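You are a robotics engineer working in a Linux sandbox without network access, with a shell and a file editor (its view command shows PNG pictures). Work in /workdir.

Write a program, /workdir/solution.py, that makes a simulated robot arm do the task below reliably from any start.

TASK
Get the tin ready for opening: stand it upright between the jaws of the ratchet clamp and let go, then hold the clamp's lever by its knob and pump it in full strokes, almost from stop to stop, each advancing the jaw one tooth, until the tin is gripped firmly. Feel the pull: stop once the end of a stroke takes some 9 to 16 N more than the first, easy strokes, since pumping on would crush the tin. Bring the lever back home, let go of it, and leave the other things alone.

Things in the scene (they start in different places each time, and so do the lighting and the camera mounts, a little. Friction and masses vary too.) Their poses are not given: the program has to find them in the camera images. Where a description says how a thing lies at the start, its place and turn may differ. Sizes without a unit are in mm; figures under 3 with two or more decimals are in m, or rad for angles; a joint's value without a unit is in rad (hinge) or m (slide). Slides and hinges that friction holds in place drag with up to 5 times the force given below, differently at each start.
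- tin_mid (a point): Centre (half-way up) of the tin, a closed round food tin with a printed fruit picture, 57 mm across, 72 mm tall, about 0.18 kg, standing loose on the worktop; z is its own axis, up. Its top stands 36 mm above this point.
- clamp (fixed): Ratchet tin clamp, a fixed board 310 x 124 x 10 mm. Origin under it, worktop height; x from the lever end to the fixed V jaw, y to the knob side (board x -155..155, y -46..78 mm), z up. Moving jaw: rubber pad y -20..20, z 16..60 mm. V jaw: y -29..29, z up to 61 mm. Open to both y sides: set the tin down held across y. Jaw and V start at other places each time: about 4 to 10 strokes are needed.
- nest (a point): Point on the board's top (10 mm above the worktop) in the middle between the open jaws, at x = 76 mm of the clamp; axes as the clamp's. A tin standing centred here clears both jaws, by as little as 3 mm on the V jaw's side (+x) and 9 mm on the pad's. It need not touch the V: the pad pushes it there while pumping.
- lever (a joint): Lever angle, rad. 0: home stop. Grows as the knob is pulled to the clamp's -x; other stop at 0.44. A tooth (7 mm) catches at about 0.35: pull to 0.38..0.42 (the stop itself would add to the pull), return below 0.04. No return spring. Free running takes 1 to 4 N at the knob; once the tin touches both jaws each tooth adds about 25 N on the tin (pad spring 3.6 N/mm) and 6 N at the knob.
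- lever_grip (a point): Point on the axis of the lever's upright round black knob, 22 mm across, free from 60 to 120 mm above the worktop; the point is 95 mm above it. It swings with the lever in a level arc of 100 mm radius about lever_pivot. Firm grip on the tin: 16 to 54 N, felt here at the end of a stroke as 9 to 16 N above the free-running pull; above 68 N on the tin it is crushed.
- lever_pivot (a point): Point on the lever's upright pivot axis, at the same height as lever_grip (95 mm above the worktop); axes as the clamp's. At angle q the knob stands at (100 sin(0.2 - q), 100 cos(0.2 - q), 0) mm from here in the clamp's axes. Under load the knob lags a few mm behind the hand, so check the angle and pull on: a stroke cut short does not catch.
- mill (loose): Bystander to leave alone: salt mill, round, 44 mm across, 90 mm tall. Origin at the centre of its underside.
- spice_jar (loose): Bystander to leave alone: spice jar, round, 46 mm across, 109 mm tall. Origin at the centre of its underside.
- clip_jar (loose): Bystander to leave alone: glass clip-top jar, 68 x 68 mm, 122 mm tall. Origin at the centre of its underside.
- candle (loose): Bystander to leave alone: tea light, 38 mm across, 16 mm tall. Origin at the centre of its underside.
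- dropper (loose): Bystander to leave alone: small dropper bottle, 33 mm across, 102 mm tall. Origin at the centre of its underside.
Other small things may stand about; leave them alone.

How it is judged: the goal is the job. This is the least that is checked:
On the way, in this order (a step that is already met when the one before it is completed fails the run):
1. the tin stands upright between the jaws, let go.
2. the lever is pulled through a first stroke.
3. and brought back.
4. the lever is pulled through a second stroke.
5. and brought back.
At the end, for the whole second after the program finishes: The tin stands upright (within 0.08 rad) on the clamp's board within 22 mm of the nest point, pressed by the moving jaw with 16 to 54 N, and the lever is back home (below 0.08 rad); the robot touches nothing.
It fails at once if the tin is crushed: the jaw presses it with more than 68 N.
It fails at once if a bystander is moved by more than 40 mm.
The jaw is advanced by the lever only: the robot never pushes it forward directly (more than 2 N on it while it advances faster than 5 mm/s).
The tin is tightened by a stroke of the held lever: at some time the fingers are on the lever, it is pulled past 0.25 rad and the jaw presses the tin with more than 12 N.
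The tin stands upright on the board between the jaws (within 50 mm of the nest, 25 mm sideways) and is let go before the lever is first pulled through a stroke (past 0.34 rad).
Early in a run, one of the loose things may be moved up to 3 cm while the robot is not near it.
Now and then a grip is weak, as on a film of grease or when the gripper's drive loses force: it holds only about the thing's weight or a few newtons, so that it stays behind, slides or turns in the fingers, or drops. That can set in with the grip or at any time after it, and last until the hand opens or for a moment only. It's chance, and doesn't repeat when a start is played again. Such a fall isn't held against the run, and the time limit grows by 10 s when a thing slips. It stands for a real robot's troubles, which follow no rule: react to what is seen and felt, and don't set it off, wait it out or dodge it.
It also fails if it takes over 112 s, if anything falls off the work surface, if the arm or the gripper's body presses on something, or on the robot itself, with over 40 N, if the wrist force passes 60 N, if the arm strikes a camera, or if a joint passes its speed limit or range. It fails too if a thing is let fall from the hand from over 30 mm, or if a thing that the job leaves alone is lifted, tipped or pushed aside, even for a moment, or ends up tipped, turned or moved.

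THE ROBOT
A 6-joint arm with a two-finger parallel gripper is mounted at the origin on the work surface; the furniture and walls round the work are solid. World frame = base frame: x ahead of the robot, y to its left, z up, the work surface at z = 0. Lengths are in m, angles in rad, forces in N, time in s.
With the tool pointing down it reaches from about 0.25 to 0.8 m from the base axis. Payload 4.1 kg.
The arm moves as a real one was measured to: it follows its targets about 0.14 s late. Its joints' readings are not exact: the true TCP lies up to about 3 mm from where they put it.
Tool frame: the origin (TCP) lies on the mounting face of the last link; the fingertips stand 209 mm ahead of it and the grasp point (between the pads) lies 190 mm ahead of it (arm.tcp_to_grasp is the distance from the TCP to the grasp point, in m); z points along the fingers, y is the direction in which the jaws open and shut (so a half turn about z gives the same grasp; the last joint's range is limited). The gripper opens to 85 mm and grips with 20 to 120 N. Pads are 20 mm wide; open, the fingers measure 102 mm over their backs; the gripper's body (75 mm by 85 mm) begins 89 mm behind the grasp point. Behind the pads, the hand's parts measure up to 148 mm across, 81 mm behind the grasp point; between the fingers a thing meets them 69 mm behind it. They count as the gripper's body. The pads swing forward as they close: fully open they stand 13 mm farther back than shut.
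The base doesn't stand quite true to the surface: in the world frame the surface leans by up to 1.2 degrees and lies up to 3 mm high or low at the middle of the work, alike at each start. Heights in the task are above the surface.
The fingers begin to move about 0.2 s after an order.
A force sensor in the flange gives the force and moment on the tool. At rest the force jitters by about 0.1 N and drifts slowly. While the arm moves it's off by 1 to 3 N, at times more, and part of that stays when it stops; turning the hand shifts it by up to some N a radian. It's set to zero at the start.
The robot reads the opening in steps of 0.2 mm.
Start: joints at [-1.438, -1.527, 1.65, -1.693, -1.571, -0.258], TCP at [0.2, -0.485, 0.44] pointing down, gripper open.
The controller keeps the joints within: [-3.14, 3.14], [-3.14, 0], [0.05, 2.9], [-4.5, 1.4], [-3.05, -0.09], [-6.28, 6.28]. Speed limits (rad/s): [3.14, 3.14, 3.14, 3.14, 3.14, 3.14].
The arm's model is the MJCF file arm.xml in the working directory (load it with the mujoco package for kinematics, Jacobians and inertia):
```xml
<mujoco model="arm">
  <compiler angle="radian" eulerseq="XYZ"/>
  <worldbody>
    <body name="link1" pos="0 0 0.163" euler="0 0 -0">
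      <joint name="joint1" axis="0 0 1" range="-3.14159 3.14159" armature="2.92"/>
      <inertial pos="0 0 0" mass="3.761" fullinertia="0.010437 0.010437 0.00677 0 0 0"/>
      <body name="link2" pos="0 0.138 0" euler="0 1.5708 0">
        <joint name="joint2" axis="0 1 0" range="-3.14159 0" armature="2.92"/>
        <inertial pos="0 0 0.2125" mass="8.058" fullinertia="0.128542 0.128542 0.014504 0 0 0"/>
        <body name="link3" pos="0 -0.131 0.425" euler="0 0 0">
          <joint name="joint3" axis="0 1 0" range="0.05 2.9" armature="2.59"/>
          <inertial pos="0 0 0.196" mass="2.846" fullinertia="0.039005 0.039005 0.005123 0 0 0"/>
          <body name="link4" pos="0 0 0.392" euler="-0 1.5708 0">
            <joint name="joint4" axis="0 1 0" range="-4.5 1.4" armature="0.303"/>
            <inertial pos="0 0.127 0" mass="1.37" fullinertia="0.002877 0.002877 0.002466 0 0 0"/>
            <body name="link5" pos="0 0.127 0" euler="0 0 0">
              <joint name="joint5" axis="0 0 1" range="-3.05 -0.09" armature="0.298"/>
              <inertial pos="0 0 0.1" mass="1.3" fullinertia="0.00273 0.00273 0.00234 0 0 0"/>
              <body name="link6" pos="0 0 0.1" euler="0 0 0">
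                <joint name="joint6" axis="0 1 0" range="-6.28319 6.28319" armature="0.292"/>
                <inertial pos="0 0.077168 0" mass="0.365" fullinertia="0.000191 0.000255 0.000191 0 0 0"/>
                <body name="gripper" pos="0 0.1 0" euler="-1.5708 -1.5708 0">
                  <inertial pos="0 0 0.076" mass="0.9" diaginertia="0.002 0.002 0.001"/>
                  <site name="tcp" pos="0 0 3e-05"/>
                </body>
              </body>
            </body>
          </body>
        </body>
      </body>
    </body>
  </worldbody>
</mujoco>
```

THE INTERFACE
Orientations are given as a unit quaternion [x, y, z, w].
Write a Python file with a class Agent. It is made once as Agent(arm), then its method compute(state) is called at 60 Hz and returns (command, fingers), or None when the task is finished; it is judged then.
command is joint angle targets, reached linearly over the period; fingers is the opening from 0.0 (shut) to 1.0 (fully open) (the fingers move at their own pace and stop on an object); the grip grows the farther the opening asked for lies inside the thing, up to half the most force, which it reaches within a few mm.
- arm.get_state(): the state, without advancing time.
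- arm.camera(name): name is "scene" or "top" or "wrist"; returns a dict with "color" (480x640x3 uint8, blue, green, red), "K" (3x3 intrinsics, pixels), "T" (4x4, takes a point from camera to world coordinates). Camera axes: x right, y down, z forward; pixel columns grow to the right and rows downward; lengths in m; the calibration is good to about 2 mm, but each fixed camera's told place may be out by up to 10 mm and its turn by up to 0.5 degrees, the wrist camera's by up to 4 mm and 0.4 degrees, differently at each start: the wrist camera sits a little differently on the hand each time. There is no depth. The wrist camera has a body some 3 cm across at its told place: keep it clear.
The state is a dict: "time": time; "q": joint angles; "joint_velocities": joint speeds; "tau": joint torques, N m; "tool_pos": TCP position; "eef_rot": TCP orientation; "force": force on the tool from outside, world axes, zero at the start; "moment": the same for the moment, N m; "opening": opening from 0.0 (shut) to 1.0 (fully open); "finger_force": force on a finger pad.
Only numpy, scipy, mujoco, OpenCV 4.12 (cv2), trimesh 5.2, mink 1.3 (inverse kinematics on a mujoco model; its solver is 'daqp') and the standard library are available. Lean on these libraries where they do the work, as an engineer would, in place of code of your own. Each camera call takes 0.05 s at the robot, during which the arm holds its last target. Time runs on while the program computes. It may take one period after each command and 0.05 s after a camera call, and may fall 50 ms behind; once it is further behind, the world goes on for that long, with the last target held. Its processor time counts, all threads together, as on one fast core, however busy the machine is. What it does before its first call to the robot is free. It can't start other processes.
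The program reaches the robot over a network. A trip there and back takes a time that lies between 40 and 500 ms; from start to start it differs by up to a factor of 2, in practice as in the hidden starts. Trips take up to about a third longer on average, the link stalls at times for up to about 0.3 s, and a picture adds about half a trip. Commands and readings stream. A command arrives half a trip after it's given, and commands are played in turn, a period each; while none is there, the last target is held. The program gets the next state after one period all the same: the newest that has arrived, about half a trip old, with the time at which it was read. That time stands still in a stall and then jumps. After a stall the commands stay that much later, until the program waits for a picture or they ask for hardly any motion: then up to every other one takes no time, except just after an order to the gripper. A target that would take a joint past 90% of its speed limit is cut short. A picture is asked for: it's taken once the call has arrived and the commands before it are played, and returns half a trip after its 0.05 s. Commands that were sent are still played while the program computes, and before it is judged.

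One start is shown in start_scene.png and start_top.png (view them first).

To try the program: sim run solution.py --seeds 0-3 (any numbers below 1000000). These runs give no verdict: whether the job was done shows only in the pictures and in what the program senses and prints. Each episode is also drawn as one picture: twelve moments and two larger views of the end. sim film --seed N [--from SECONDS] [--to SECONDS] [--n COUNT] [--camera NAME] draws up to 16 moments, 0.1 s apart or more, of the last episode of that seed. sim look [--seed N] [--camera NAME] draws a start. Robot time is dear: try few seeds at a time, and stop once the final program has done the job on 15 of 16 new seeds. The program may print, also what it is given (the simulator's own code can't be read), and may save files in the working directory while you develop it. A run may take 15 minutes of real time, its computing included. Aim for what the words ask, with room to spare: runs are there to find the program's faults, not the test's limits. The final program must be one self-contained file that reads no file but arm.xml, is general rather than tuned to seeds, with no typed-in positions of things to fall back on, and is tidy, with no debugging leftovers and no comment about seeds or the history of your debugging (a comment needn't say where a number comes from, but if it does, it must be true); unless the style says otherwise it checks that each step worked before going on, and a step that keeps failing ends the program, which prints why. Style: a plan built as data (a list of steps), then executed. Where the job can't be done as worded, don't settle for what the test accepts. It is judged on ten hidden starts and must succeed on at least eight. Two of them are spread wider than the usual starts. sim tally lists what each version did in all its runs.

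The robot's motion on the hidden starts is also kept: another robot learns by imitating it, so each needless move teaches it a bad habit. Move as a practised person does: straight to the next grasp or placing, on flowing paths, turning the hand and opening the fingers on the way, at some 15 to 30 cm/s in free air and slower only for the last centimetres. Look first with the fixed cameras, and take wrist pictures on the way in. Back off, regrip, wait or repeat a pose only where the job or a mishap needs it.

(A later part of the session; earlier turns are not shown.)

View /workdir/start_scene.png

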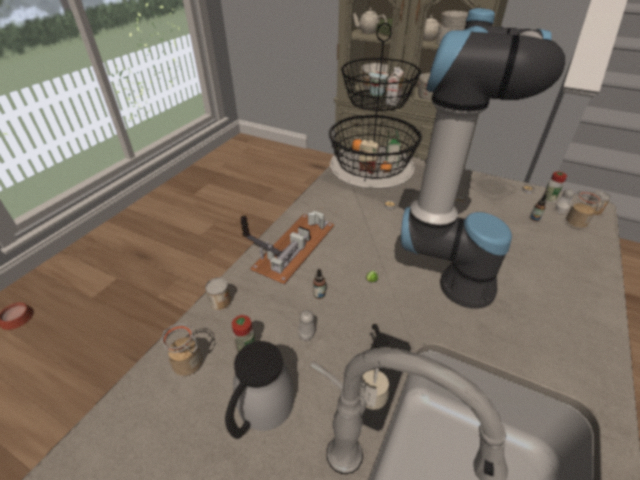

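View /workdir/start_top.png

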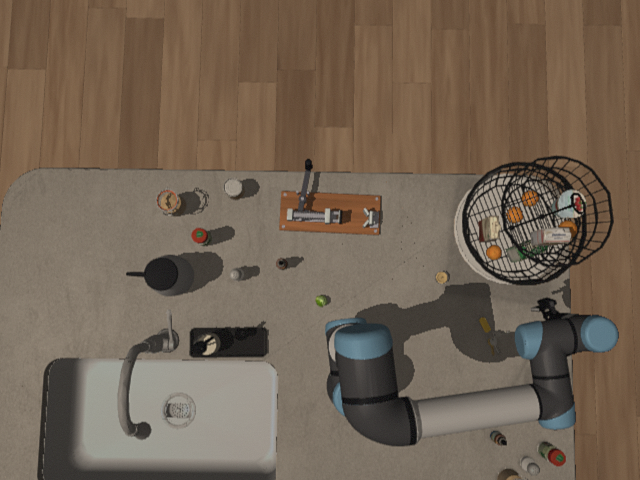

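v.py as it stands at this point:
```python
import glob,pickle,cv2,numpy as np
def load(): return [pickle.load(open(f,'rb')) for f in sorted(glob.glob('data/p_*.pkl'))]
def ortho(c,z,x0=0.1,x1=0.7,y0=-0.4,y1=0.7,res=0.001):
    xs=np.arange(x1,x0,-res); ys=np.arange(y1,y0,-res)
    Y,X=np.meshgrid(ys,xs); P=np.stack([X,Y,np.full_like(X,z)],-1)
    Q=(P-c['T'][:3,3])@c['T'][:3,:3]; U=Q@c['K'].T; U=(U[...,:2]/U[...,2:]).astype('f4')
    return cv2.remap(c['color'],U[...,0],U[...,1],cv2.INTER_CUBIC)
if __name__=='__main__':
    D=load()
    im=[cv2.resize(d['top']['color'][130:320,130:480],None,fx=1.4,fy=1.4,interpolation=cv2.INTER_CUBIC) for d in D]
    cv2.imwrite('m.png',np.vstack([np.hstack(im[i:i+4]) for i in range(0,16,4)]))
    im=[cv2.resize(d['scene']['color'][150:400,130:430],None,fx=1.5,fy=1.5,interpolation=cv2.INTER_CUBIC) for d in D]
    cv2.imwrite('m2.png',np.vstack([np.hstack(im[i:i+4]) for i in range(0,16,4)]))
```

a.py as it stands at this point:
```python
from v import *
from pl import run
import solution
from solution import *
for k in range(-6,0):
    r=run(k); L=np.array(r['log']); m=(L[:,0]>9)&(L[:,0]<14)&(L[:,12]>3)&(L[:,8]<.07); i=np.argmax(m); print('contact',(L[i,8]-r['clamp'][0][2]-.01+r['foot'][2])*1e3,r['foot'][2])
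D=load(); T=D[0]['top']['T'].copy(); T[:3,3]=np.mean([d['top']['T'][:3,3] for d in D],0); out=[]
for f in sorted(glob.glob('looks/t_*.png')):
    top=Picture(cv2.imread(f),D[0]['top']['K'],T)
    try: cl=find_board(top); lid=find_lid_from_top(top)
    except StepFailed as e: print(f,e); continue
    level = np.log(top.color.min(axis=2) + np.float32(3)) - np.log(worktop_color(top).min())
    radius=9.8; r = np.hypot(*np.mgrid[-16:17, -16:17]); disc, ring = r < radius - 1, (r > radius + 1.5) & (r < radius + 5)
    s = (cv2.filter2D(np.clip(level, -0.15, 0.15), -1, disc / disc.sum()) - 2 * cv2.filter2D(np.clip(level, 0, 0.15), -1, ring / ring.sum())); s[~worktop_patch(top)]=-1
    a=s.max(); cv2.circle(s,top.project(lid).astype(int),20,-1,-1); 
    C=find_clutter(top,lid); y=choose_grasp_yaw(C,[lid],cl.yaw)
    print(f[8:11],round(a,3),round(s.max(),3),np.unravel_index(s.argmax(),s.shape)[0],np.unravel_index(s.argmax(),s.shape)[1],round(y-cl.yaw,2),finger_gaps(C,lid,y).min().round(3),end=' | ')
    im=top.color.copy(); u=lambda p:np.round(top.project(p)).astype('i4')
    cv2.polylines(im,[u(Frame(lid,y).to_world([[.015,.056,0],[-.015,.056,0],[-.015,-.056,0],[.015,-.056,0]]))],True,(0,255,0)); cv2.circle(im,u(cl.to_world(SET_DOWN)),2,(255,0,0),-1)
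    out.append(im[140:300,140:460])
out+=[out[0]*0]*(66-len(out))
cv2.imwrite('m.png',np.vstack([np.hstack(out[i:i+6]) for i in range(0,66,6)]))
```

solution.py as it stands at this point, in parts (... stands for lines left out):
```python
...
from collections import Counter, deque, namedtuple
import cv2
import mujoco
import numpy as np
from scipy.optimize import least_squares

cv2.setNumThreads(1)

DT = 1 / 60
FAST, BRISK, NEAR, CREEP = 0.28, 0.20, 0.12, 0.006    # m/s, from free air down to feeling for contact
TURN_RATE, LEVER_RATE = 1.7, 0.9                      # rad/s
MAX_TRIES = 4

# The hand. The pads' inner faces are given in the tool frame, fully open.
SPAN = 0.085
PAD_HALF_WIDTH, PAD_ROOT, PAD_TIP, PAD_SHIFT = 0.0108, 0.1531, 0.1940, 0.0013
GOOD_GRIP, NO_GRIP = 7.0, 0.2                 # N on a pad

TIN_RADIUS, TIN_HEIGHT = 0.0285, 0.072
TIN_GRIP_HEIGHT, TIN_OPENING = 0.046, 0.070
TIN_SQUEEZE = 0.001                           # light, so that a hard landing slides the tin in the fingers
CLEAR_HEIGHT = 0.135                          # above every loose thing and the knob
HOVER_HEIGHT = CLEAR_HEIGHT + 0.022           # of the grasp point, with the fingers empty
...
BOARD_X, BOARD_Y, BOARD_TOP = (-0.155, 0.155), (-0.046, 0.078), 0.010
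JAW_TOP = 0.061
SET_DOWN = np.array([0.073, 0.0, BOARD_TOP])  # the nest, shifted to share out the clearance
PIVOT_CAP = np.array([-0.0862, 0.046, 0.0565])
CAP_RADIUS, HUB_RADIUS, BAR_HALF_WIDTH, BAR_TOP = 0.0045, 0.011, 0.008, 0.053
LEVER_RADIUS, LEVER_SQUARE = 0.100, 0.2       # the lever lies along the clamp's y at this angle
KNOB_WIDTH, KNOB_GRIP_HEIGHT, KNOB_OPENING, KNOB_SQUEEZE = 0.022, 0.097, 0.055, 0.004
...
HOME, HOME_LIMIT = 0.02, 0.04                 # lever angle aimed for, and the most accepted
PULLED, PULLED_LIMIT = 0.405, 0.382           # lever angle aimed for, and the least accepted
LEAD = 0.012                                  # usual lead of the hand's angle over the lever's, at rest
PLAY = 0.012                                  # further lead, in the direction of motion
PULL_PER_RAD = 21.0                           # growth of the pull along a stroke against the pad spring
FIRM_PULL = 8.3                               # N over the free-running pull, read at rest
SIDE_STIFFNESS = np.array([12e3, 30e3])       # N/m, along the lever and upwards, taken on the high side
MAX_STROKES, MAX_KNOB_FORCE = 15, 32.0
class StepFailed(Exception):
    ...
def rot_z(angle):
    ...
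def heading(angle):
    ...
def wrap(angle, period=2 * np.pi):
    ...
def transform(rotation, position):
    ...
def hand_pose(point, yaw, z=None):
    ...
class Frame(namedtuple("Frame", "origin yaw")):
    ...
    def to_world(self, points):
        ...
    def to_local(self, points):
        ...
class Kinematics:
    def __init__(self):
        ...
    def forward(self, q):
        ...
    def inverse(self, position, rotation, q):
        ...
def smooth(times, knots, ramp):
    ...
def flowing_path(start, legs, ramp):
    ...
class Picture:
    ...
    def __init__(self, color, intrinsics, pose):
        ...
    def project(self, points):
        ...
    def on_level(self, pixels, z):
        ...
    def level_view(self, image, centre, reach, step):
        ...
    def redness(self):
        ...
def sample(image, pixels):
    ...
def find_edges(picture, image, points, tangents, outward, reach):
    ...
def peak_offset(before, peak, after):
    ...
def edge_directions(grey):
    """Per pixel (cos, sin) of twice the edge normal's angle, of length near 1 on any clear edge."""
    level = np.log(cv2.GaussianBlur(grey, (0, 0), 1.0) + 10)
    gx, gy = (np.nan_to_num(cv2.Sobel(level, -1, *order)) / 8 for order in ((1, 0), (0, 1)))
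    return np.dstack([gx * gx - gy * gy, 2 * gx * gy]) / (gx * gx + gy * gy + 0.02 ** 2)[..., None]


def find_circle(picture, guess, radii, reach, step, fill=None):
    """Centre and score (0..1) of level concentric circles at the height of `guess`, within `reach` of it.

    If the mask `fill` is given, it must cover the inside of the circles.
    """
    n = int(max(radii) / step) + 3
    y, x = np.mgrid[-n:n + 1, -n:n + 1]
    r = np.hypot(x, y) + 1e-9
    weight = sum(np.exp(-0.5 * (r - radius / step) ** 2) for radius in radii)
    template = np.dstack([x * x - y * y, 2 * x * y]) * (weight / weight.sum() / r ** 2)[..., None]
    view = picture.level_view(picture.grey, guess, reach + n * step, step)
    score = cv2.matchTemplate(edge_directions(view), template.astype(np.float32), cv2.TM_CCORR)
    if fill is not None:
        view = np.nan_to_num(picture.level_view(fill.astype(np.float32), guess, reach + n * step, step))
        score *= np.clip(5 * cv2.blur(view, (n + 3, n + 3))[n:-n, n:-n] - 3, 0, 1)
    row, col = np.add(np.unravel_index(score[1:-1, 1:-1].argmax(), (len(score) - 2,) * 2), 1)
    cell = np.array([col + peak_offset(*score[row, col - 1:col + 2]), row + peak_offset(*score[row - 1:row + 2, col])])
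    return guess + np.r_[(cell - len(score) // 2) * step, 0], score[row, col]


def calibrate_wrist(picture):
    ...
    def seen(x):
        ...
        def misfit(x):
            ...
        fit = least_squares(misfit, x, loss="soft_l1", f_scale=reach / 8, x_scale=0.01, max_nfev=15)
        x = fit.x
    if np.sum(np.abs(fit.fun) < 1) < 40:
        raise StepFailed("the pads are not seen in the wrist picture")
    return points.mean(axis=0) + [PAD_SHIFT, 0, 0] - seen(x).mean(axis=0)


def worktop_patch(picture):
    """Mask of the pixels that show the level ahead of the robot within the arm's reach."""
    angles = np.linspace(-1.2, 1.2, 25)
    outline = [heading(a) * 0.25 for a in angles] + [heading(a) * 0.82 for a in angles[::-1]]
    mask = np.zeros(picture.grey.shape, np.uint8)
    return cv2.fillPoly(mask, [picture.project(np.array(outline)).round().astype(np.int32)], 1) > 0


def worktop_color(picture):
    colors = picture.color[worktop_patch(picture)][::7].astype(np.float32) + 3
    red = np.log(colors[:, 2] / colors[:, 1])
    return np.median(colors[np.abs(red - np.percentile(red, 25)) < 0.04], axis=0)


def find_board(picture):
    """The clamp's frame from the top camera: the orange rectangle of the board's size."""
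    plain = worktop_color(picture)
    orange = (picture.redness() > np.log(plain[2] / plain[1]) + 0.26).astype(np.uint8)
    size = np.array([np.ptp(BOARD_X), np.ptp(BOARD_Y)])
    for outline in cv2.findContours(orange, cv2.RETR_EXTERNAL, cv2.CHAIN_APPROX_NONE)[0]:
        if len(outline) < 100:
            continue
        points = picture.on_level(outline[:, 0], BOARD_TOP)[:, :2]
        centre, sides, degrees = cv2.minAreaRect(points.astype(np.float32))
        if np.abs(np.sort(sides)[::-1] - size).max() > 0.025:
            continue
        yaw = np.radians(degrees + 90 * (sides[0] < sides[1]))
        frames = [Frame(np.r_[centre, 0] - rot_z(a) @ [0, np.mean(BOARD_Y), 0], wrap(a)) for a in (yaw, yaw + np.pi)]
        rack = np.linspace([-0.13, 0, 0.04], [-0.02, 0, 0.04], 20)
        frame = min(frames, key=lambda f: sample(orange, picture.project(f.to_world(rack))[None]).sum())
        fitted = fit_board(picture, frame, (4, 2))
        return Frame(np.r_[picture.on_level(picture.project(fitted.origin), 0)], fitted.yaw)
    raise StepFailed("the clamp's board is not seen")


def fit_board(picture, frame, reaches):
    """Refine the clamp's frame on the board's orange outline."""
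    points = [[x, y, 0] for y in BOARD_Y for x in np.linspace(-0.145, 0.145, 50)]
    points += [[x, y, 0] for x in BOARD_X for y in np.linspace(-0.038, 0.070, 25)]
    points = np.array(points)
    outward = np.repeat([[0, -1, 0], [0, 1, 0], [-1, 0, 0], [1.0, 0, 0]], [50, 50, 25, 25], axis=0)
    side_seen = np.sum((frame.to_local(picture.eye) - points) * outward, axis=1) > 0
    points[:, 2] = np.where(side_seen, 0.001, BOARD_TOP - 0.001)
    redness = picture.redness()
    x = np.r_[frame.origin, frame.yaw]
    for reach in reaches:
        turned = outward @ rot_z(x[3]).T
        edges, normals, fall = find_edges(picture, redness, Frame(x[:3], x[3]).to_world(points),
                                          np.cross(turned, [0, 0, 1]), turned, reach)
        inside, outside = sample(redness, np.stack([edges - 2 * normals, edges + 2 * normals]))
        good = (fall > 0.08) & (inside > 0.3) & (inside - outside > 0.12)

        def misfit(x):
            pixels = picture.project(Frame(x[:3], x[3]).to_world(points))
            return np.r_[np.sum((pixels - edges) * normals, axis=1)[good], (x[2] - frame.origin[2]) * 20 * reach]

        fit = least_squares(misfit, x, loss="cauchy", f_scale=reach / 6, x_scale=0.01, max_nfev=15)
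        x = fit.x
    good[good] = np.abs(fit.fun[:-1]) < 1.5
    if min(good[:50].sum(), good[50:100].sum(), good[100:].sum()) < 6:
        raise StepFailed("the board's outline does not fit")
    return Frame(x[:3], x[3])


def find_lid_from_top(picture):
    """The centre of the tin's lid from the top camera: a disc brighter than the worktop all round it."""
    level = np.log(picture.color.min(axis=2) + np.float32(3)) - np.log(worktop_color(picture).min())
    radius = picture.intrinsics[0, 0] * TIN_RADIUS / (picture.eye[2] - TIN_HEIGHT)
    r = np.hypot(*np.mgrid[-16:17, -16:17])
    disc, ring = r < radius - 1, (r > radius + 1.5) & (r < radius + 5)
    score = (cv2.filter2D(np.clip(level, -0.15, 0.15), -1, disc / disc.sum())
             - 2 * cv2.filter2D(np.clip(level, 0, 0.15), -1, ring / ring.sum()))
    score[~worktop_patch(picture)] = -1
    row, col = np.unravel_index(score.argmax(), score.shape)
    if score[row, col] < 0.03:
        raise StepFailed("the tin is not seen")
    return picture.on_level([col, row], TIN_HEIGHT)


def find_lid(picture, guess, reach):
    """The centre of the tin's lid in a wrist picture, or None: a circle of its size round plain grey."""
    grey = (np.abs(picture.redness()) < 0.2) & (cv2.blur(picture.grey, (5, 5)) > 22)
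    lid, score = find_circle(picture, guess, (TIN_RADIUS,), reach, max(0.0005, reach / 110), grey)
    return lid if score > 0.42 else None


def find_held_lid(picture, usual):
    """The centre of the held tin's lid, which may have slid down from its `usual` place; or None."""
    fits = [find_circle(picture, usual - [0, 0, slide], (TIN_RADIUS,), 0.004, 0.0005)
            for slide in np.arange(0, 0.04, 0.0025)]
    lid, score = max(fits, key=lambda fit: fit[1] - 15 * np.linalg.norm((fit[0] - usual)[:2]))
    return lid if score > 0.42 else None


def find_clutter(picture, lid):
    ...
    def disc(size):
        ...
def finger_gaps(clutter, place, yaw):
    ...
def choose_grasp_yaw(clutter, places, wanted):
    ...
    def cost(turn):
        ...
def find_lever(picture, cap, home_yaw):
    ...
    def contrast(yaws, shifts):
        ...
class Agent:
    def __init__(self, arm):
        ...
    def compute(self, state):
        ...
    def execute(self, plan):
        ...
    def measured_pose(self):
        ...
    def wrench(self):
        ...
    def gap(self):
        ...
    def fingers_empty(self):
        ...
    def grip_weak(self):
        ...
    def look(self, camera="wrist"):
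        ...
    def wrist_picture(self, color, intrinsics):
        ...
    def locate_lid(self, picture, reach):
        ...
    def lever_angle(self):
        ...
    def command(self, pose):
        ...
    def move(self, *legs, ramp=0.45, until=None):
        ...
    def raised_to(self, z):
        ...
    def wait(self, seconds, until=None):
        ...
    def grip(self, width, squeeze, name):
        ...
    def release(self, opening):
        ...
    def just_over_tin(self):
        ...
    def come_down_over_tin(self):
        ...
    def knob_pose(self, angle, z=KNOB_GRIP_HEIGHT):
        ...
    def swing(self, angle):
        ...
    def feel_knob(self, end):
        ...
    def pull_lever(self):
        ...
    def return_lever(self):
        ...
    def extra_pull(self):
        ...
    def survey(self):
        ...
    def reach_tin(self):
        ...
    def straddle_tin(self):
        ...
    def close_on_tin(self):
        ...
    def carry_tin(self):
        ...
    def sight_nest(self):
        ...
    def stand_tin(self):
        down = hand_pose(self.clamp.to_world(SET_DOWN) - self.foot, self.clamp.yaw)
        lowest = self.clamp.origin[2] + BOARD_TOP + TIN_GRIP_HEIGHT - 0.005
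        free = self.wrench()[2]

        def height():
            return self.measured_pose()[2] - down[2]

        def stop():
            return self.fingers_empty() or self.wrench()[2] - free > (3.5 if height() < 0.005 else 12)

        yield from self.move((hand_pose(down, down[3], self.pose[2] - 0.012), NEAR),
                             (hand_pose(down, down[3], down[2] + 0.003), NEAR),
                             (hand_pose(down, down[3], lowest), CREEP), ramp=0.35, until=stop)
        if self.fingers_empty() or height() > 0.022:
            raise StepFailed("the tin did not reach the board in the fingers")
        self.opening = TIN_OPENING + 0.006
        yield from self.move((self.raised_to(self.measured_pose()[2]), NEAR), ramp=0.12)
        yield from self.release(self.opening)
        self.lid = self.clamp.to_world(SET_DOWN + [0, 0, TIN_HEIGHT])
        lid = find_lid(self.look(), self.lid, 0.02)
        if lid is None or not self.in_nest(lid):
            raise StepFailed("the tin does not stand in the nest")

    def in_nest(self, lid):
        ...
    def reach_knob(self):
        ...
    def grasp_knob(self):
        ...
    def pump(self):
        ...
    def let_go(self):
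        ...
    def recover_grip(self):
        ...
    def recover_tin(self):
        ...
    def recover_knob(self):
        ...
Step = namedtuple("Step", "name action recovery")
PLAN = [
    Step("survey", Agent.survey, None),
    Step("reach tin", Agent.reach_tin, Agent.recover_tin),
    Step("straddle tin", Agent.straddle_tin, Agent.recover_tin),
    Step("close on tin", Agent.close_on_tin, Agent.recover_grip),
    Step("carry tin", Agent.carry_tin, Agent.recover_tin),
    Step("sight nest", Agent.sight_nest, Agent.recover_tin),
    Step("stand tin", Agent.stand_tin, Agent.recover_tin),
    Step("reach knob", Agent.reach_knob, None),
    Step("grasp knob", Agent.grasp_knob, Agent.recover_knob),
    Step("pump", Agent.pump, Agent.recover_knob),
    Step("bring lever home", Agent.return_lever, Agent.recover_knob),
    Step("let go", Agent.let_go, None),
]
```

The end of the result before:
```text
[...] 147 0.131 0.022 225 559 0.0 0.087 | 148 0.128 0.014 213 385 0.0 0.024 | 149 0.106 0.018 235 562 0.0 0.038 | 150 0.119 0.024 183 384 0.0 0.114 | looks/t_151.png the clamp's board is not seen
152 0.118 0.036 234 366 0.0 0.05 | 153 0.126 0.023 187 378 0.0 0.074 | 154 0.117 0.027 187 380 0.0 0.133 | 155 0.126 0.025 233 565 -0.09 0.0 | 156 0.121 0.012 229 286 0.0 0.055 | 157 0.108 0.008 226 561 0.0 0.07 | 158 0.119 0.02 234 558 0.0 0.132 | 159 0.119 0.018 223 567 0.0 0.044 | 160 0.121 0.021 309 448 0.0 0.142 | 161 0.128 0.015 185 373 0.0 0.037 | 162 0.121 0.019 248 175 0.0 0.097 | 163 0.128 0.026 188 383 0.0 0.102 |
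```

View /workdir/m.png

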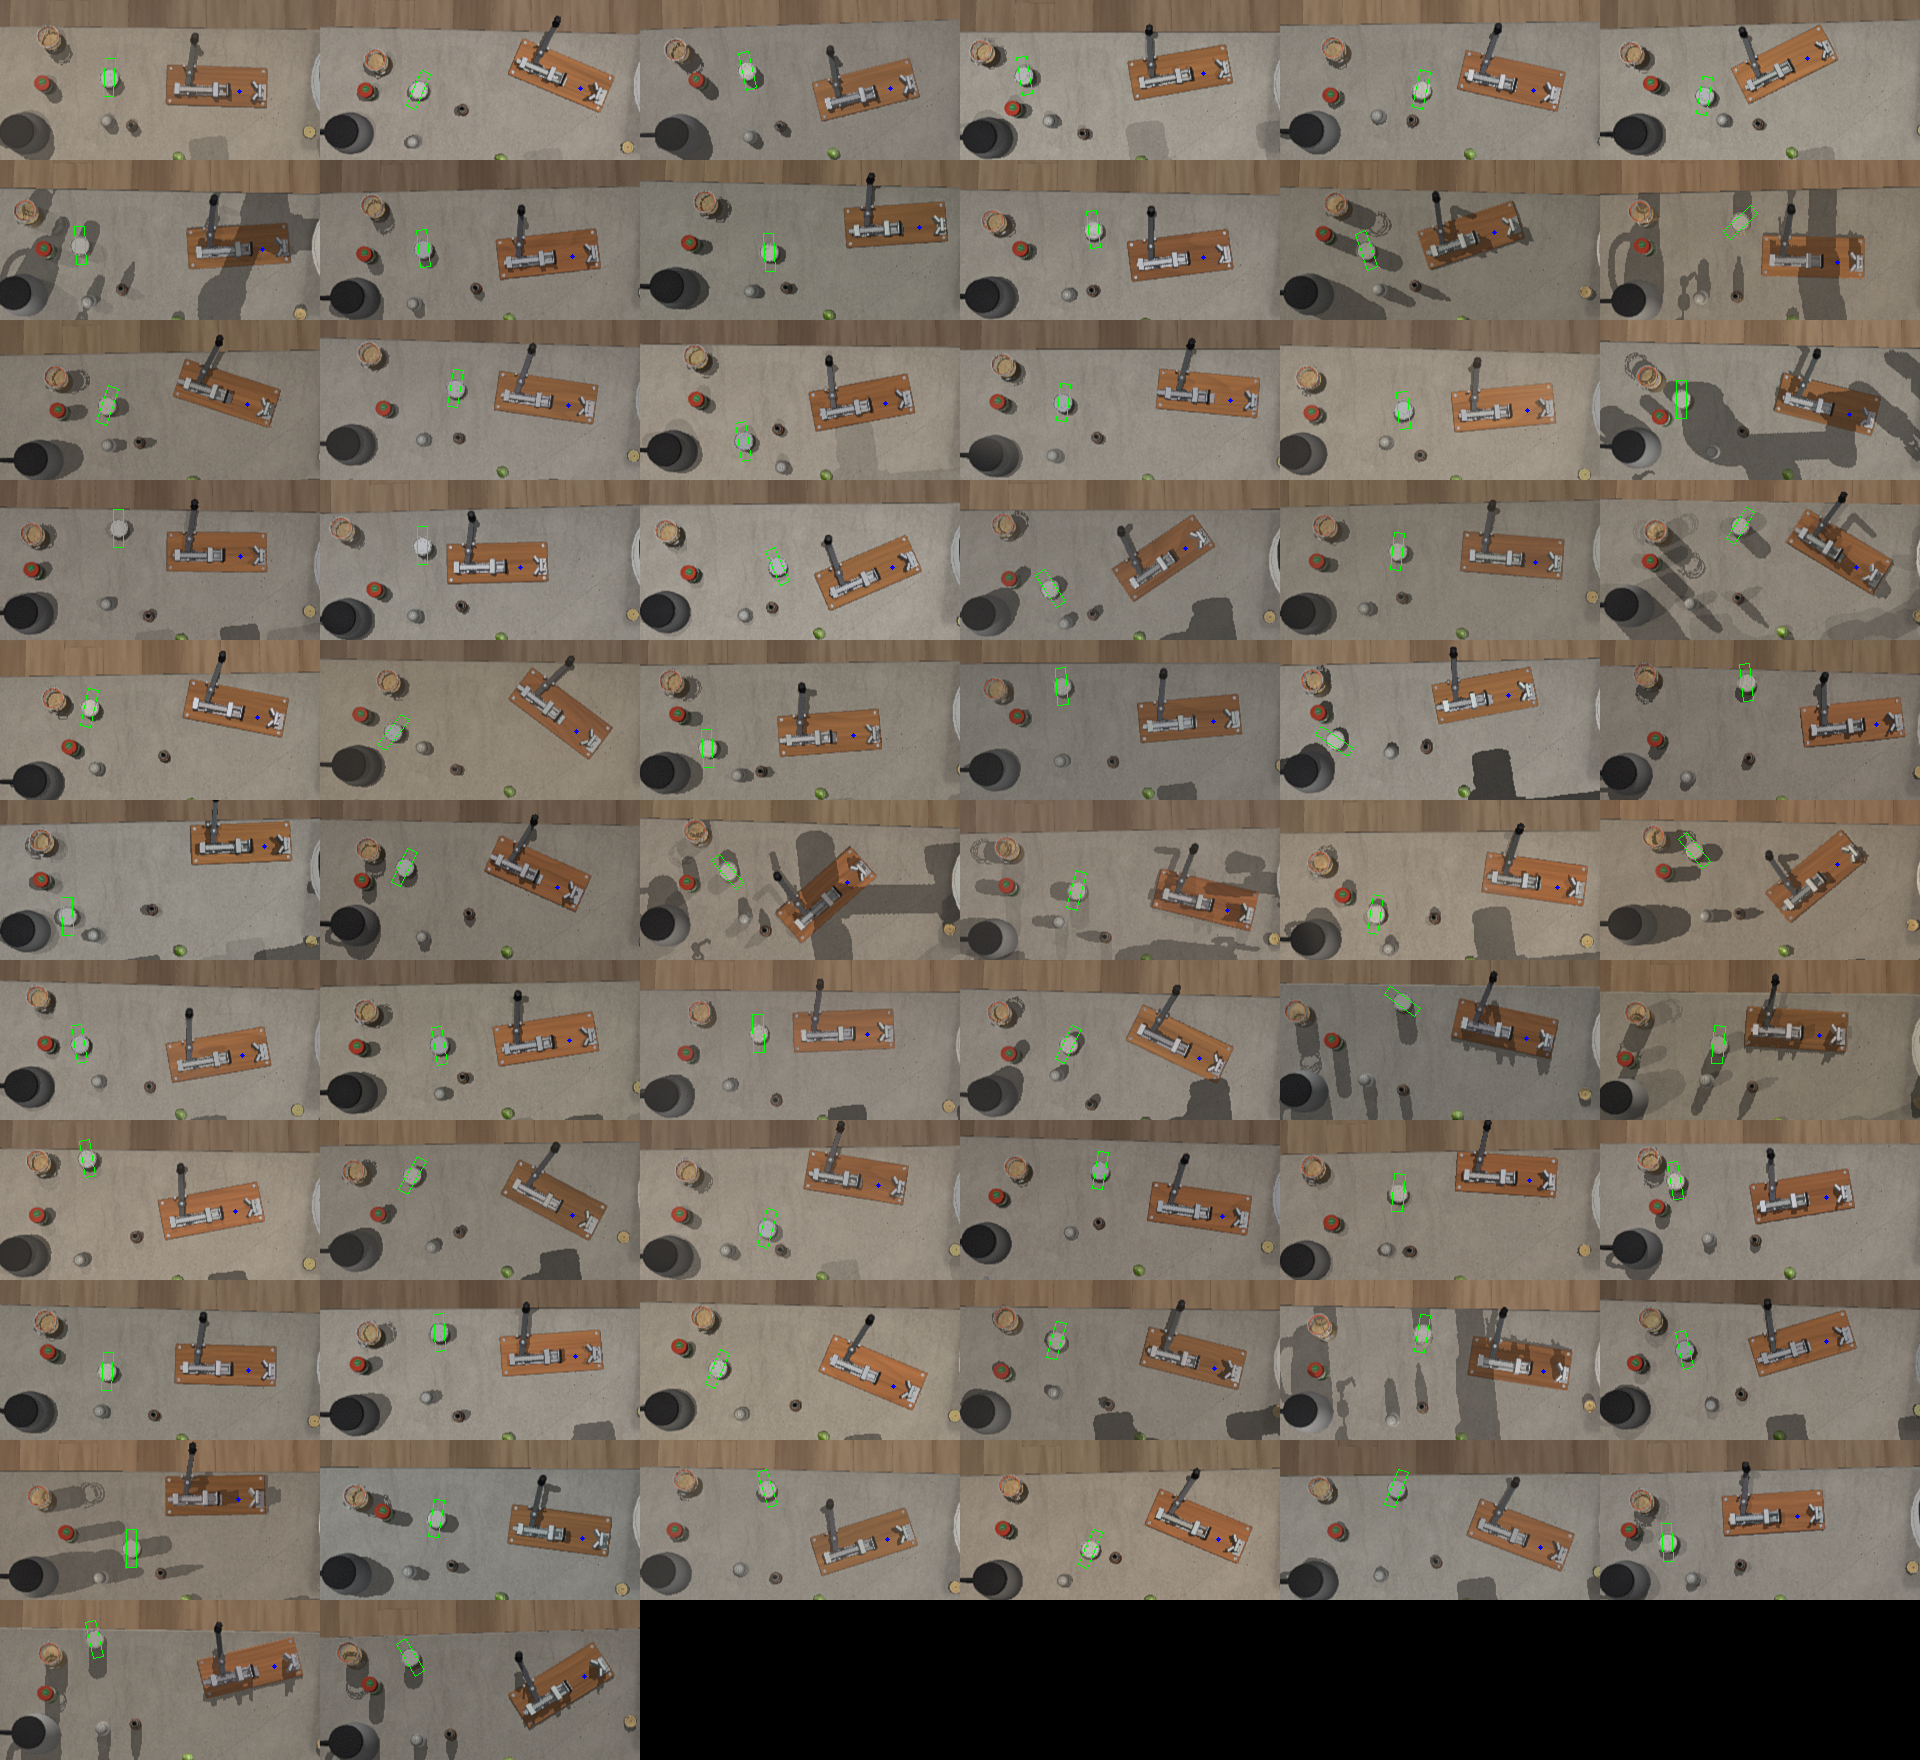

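```bash
cd /workdir; cat > a.py <<'E'
from v import *
from solution import *
D=load(); T=D[0]['top']['T'].copy(); T[:3,3]=np.mean([d['top']['T'][:3,3] for d in D],0); out=[]
for n in (146,151,117,132):
    top=Picture(cv2.imread(f'looks/t_{n}.png'),D[0]['top']['K'],T); pl=worktop_color(top); r=top.redness()-np.log(pl[2]/pl[1]); print(pl)
    out.append(np.hstack([cv2.resize(x[130:310,140:480],None,fx=1.8,fy=1.8) for x in (top.color,np.dstack([np.clip(r*400,0,255).astype('u1')]*3),np.dstack([(r>.26).astype('u1')*255]*3))]))
cv2.imwrite('m.png',np.vstack(out))
E
python3 a.py
```

View /workdir/m.png

```text
[110. 119. 125.]
[126. 135. 141.]
[125. 136. 142.]
[117. 130. 140.]
```

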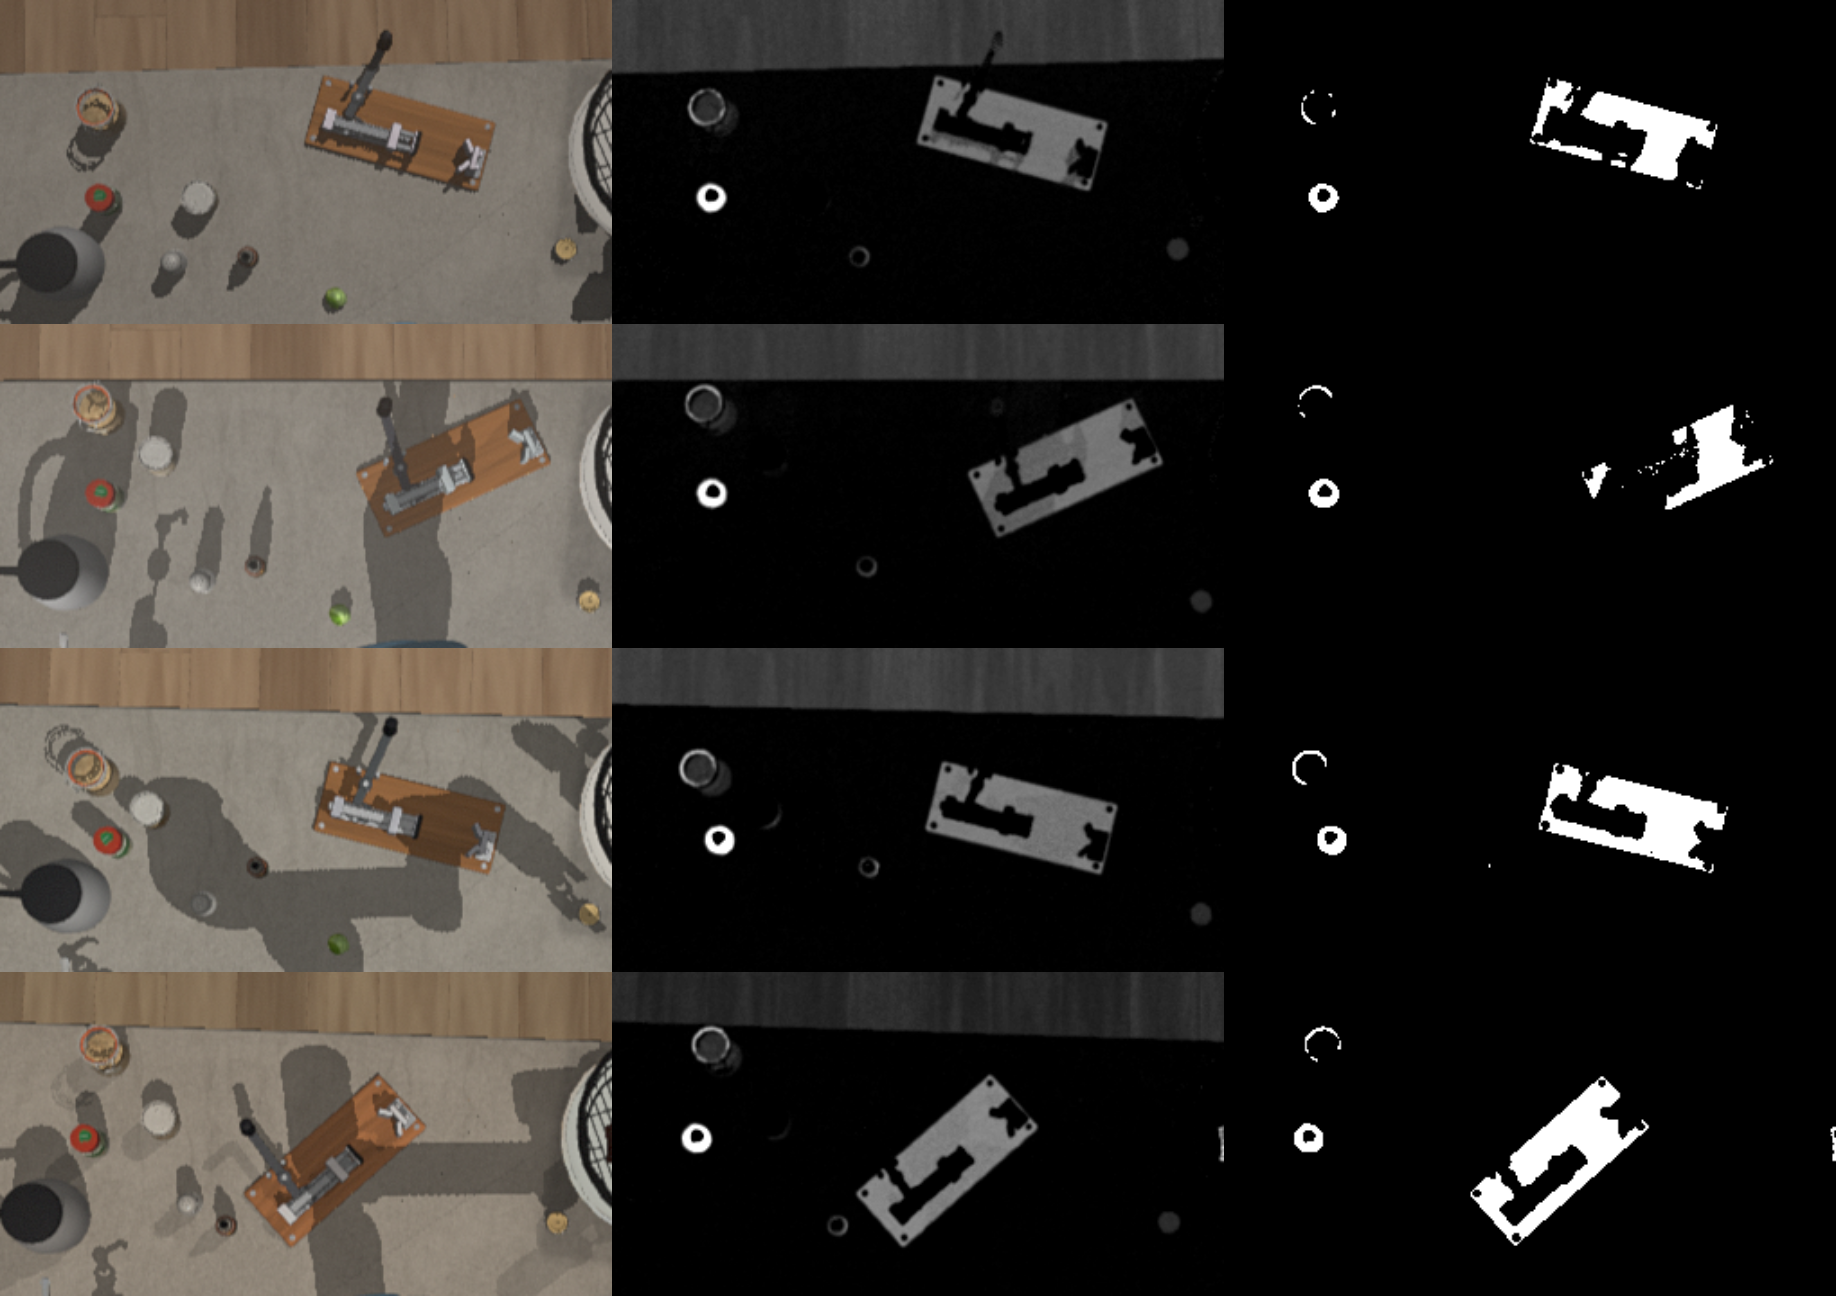

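```bash
cd /workdir; for s in $(seq 164 259); do f=$(sim look --seed $s --camera top | awk '{print $2}'); mv $f looks/t_$s.png; done
python3 - <<'E'
s=open('solution.py').read()
def rep(a,b):
    global s
    assert a in s,a
    s=s.replace(a,b)
def between(a,b,new):
    global s
    i=s.index(a); j=s.index(b,i) if b else len(s); s=s[:i]+new+s[j:]
between("def find_board(","def fit_board(",'''def find_board(picture):
    """The clamp's frame from the top camera: a rectangle of the board's size, redder than its surroundings."""
    step, n, plain = 0.006, 32, worktop_color(picture)
    orange = np.clip(picture.redness() - np.log(plain[2] / plain[1]), 0, 0.3)
    centre = np.r_[WORK_CENTRE, BOARD_TOP]
    view = np.nan_to_num(picture.level_view(orange, centre, WORK_REACH + n * step, step))
    y, x = np.mgrid[-n:n + 1, -n:n + 1] * step
    best = (0.08, None, None)
    for yaw in np.radians(np.arange(0, 180, 4)):
        along, across, _ = np.abs(Frame(0, yaw).to_local(np.dstack([x, y, 0 * x]))).transpose(2, 0, 1)
        depth = np.minimum(np.ptp(BOARD_X) / 2 - along, np.ptp(BOARD_Y) / 2 - across)
        inside, outside = (np.exp(-0.5 * ((depth - d) / step) ** 2) for d in (0.008, -0.008))
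        template = (inside / inside.sum() - outside / outside.sum()).astype(np.float32)
        _, score, _, cell = cv2.minMaxLoc(cv2.matchTemplate(view, template, cv2.TM_CCORR))
        if score > best[0]:
            best = score, yaw, centre + np.r_[(np.array(cell) + n - len(view) // 2) * step, 0]
    _, yaw, middle = best
    if middle is None:
        raise StepFailed("the clamp's board is not seen")
    frames = [Frame(middle - rot_z(a) @ [0, np.mean(BOARD_Y), BOARD_TOP], a) for a in (yaw, yaw - np.pi)]
    rack = np.linspace([-0.13, 0, 0.04], [-0.02, 0, 0.04], 20)
    frame = min(frames, key=lambda f: sample(orange, picture.project(f.to_world(rack))[None]).sum())
    fitted = fit_board(picture, frame, (5, 2))
    return Frame(picture.on_level(picture.project(fitted.origin), 0), fitted.yaw)


''')
rep("(fall > 0.08) & (inside > 0.3) & (inside - outside > 0.12)","(fall > 0.06) & (inside > 0.17) & (inside - outside > 0.1)")
between("def worktop_patch","def find_board",'''def worktop_color(picture):
    """The worktop's usual colour: that of the least red of the large surfaces in the work area."""
    colors = picture.level_view(picture.color.astype(np.float32) + 3, np.r_[WORK_CENTRE, 0], WORK_REACH, 0.012)
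    colors = colors[np.isfinite(colors[..., 0])]
    red = np.log(colors[:, 2] / colors[:, 1])
    return np.percentile(colors[np.abs(red - np.percentile(red, 30)) < 0.04], 60, axis=0)


''')
between("def find_lid_from_top","def find_lid(",'''def find_lid_from_top(picture):
    """The centre of the tin's lid from the top camera: a plain grey circle of its size, brighter than the worktop."""
    step, centre = 0.0025, np.r_[WORK_CENTRE, TIN_HEIGHT]
    view = picture.level_view(picture.color.astype(np.float32) + 3, centre, WORK_REACH, step)
    ratio = np.nan_to_num(np.log(view / worktop_color(picture)))
    level = ratio.mean(axis=2)
    r = np.hypot(*np.mgrid[-19:20, -19:20]) * step
    disc, ring = r < TIN_RADIUS - 0.004, (r > TIN_RADIUS + 0.005) & (r < TIN_RADIUS + 0.016)

    def mean(image, region):
        return cv2.filter2D(image.astype(np.float32), -1, region / region.sum())

    template = ring_template((TIN_RADIUS,), step)
    roundness = cv2.filter2D(edge_directions(view.mean(axis=2))[..., 0], -1, template[..., 0]) \\
        + cv2.filter2D(edge_directions(view.mean(axis=2))[..., 1], -1, template[..., 1])
    score = (roundness + 2 * mean(np.clip(level, 0, 0.15), disc) - 3 * mean(np.clip(level, 0, 0.15), ring)
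             - mean((np.ptp(ratio, axis=2) > 0.3) | (level < -1.0), disc))
    _, best, _, cell = cv2.minMaxLoc(score)
    if best < 0.4:
        raise StepFailed("the tin is not seen")
    find_lid_from_top.s = score
    return centre + np.r_[(np.array(cell) - len(score) // 2) * step, 0]


''')
between("    n = int(max(radii)","    view = picture.level_view(picture.grey",'''    template = ring_template(radii, step)
    n = len(template) // 2
''')
rep("template.astype(np.float32), cv2.TM_CCORR)\n    if fill","template, cv2.TM_CCORR)\n    if fill")
rep("def find_circle(",'''def ring_template(radii, step):
    """The edge directions of concentric circles, weighted to sum to 1 on a perfect match."""
    n = int(max(radii) / step) + 3
    y, x = np.mgrid[-n:n + 1, -n:n + 1]
    r = np.hypot(x, y) + 1e-9
    weight = sum(np.exp(-0.5 * (r - radius / step) ** 2) for radius in radii)
    return (np.dstack([x * x - y * y, 2 * x * y]) * (weight / weight.sum() / r ** 2)[..., None]).astype(np.float32)


def find_circle(''')
rep("MAX_TRIES = 4\n","MAX_TRIES = 4\nWORK_CENTRE, WORK_REACH = (0.62, 0.15), 0.45          # the square ahead of the robot that is searched\n")
rep("0.28, 0.20, 0.12, 0.006","0.28, 0.20, 0.12, 0.004")
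rep('self.wrench()[2] - free > (3.5','self.state["force"][2] - free > (3.5')
rep("down[2] + 0.003), NEAR)","down[2] + 0.0035), NEAR)")
open('solution.py','w').write(s)
E
cat > a.py <<'E'
from v import *
from solution import *
import time
D=load(); T=D[0]['top']['T'].copy(); T[:3,3]=np.mean([d['top']['T'][:3,3] for d in D],0); out=[];R=[]
for f in sorted(glob.glob('looks/t_*.png')):
    im=cv2.imread(f); top=Picture(im,D[0]['top']['K'],T); t=time.process_time()
    try: cl=find_board(top); t1=time.process_time(); lid=find_lid_from_top(top)
    except StepFailed as e: print(f,e); continue
    t2=time.process_time(); s=find_lid_from_top.s; _,a,_,c=cv2.minMaxLoc(s); cv2.circle(s,c,20,-1,-1); b=s.max()
    C=find_clutter(top,lid); y=choose_grasp_yaw(C,[lid],cl.yaw); t3=time.process_time()
    m=np.zeros(im.shape[:2],'f4'); cv2.circle(m,(top.project(lid)+np.random.randn(2)*20).astype(int),40,1,-1); m=cv2.blur(m,(2,2))
    try: l2=find_lid_from_top(Picture((im*(1-.45*m[...,None])).astype('u1'),top.intrinsics,T)); sh=find_lid_from_top.s.max() if np.linalg.norm(l2-lid)<.01 else -1
    except StepFailed: sh=0
    R.append([int(f[8:11]),a,b,sh,cl.yaw,*cl.origin[:2],*lid[:2],y-cl.yaw,finger_gaps(C,lid,y).min(),t1-t,t2-t1,t3-t2])
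    im=top.color.copy(); u=lambda p:np.round(top.project(p)).astype('i4')
    cv2.polylines(im,[u(Frame(lid,y).to_world([[.015,.056,0],[-.015,.056,0],[-.015,-.056,0],[.015,-.056,0]]))],True,(0,255,0)); cv2.circle(im,u(cl.to_world(SET_DOWN)),2,(255,0,0),-1)
    cv2.putText(im,f[8:11],(140,155),0,.5,(255,255,255)); out.append(im[140:300,140:460])
R=np.array(R); np.set_printoptions(precision=2,suppress=True,linewidth=200); print(np.percentile(R,[0,2,10,50,90,98,100],axis=0)); np.save('R.npy',R)
idx=[*np.argsort(R[:,1])[:12],*np.argsort(-R[:,2])[:6],*np.argsort(-abs(R[:,9]))[:12],*np.argsort(R[:,10])[:12]]
cv2.imwrite('m.png',np.vstack([np.hstack([out[j] for j in idx[i:i+6]]) for i in range(0,42,6)]))
E
python3 a.py
```

View /workdir/m.png

```text
[[100.     0.69   0.33  -1.    -2.24   0.37  -0.13   0.32   0.18  -0.96   0.01   0.07   0.09   0.03]
 [103.18   0.71   0.35  -1.    -2.14   0.37  -0.12   0.33   0.21  -0.68   0.01   0.07   0.1    0.03]
 [115.9    0.77   0.38  -1.    -1.96   0.39  -0.1    0.37   0.24   0.     0.02   0.08   0.1    0.03]
 [179.5    0.86   0.45   0.58  -1.52   0.43  -0.02   0.45   0.33   0.     0.04   0.1    0.11   0.04]
 [243.1    0.95   0.55   0.74  -1.18   0.49   0.06   0.54   0.42   0.     0.1    0.13   0.14   0.05]
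 [255.82   1.02   0.59   0.86  -0.91   0.51   0.12   0.57   0.45   0.83   0.14   0.15   0.15   0.06]
 [259.     1.14   0.64   0.89  -0.83   0.54   0.14   0.58   0.48   1.22   0.15   0.16   0.16   0.06]]
```

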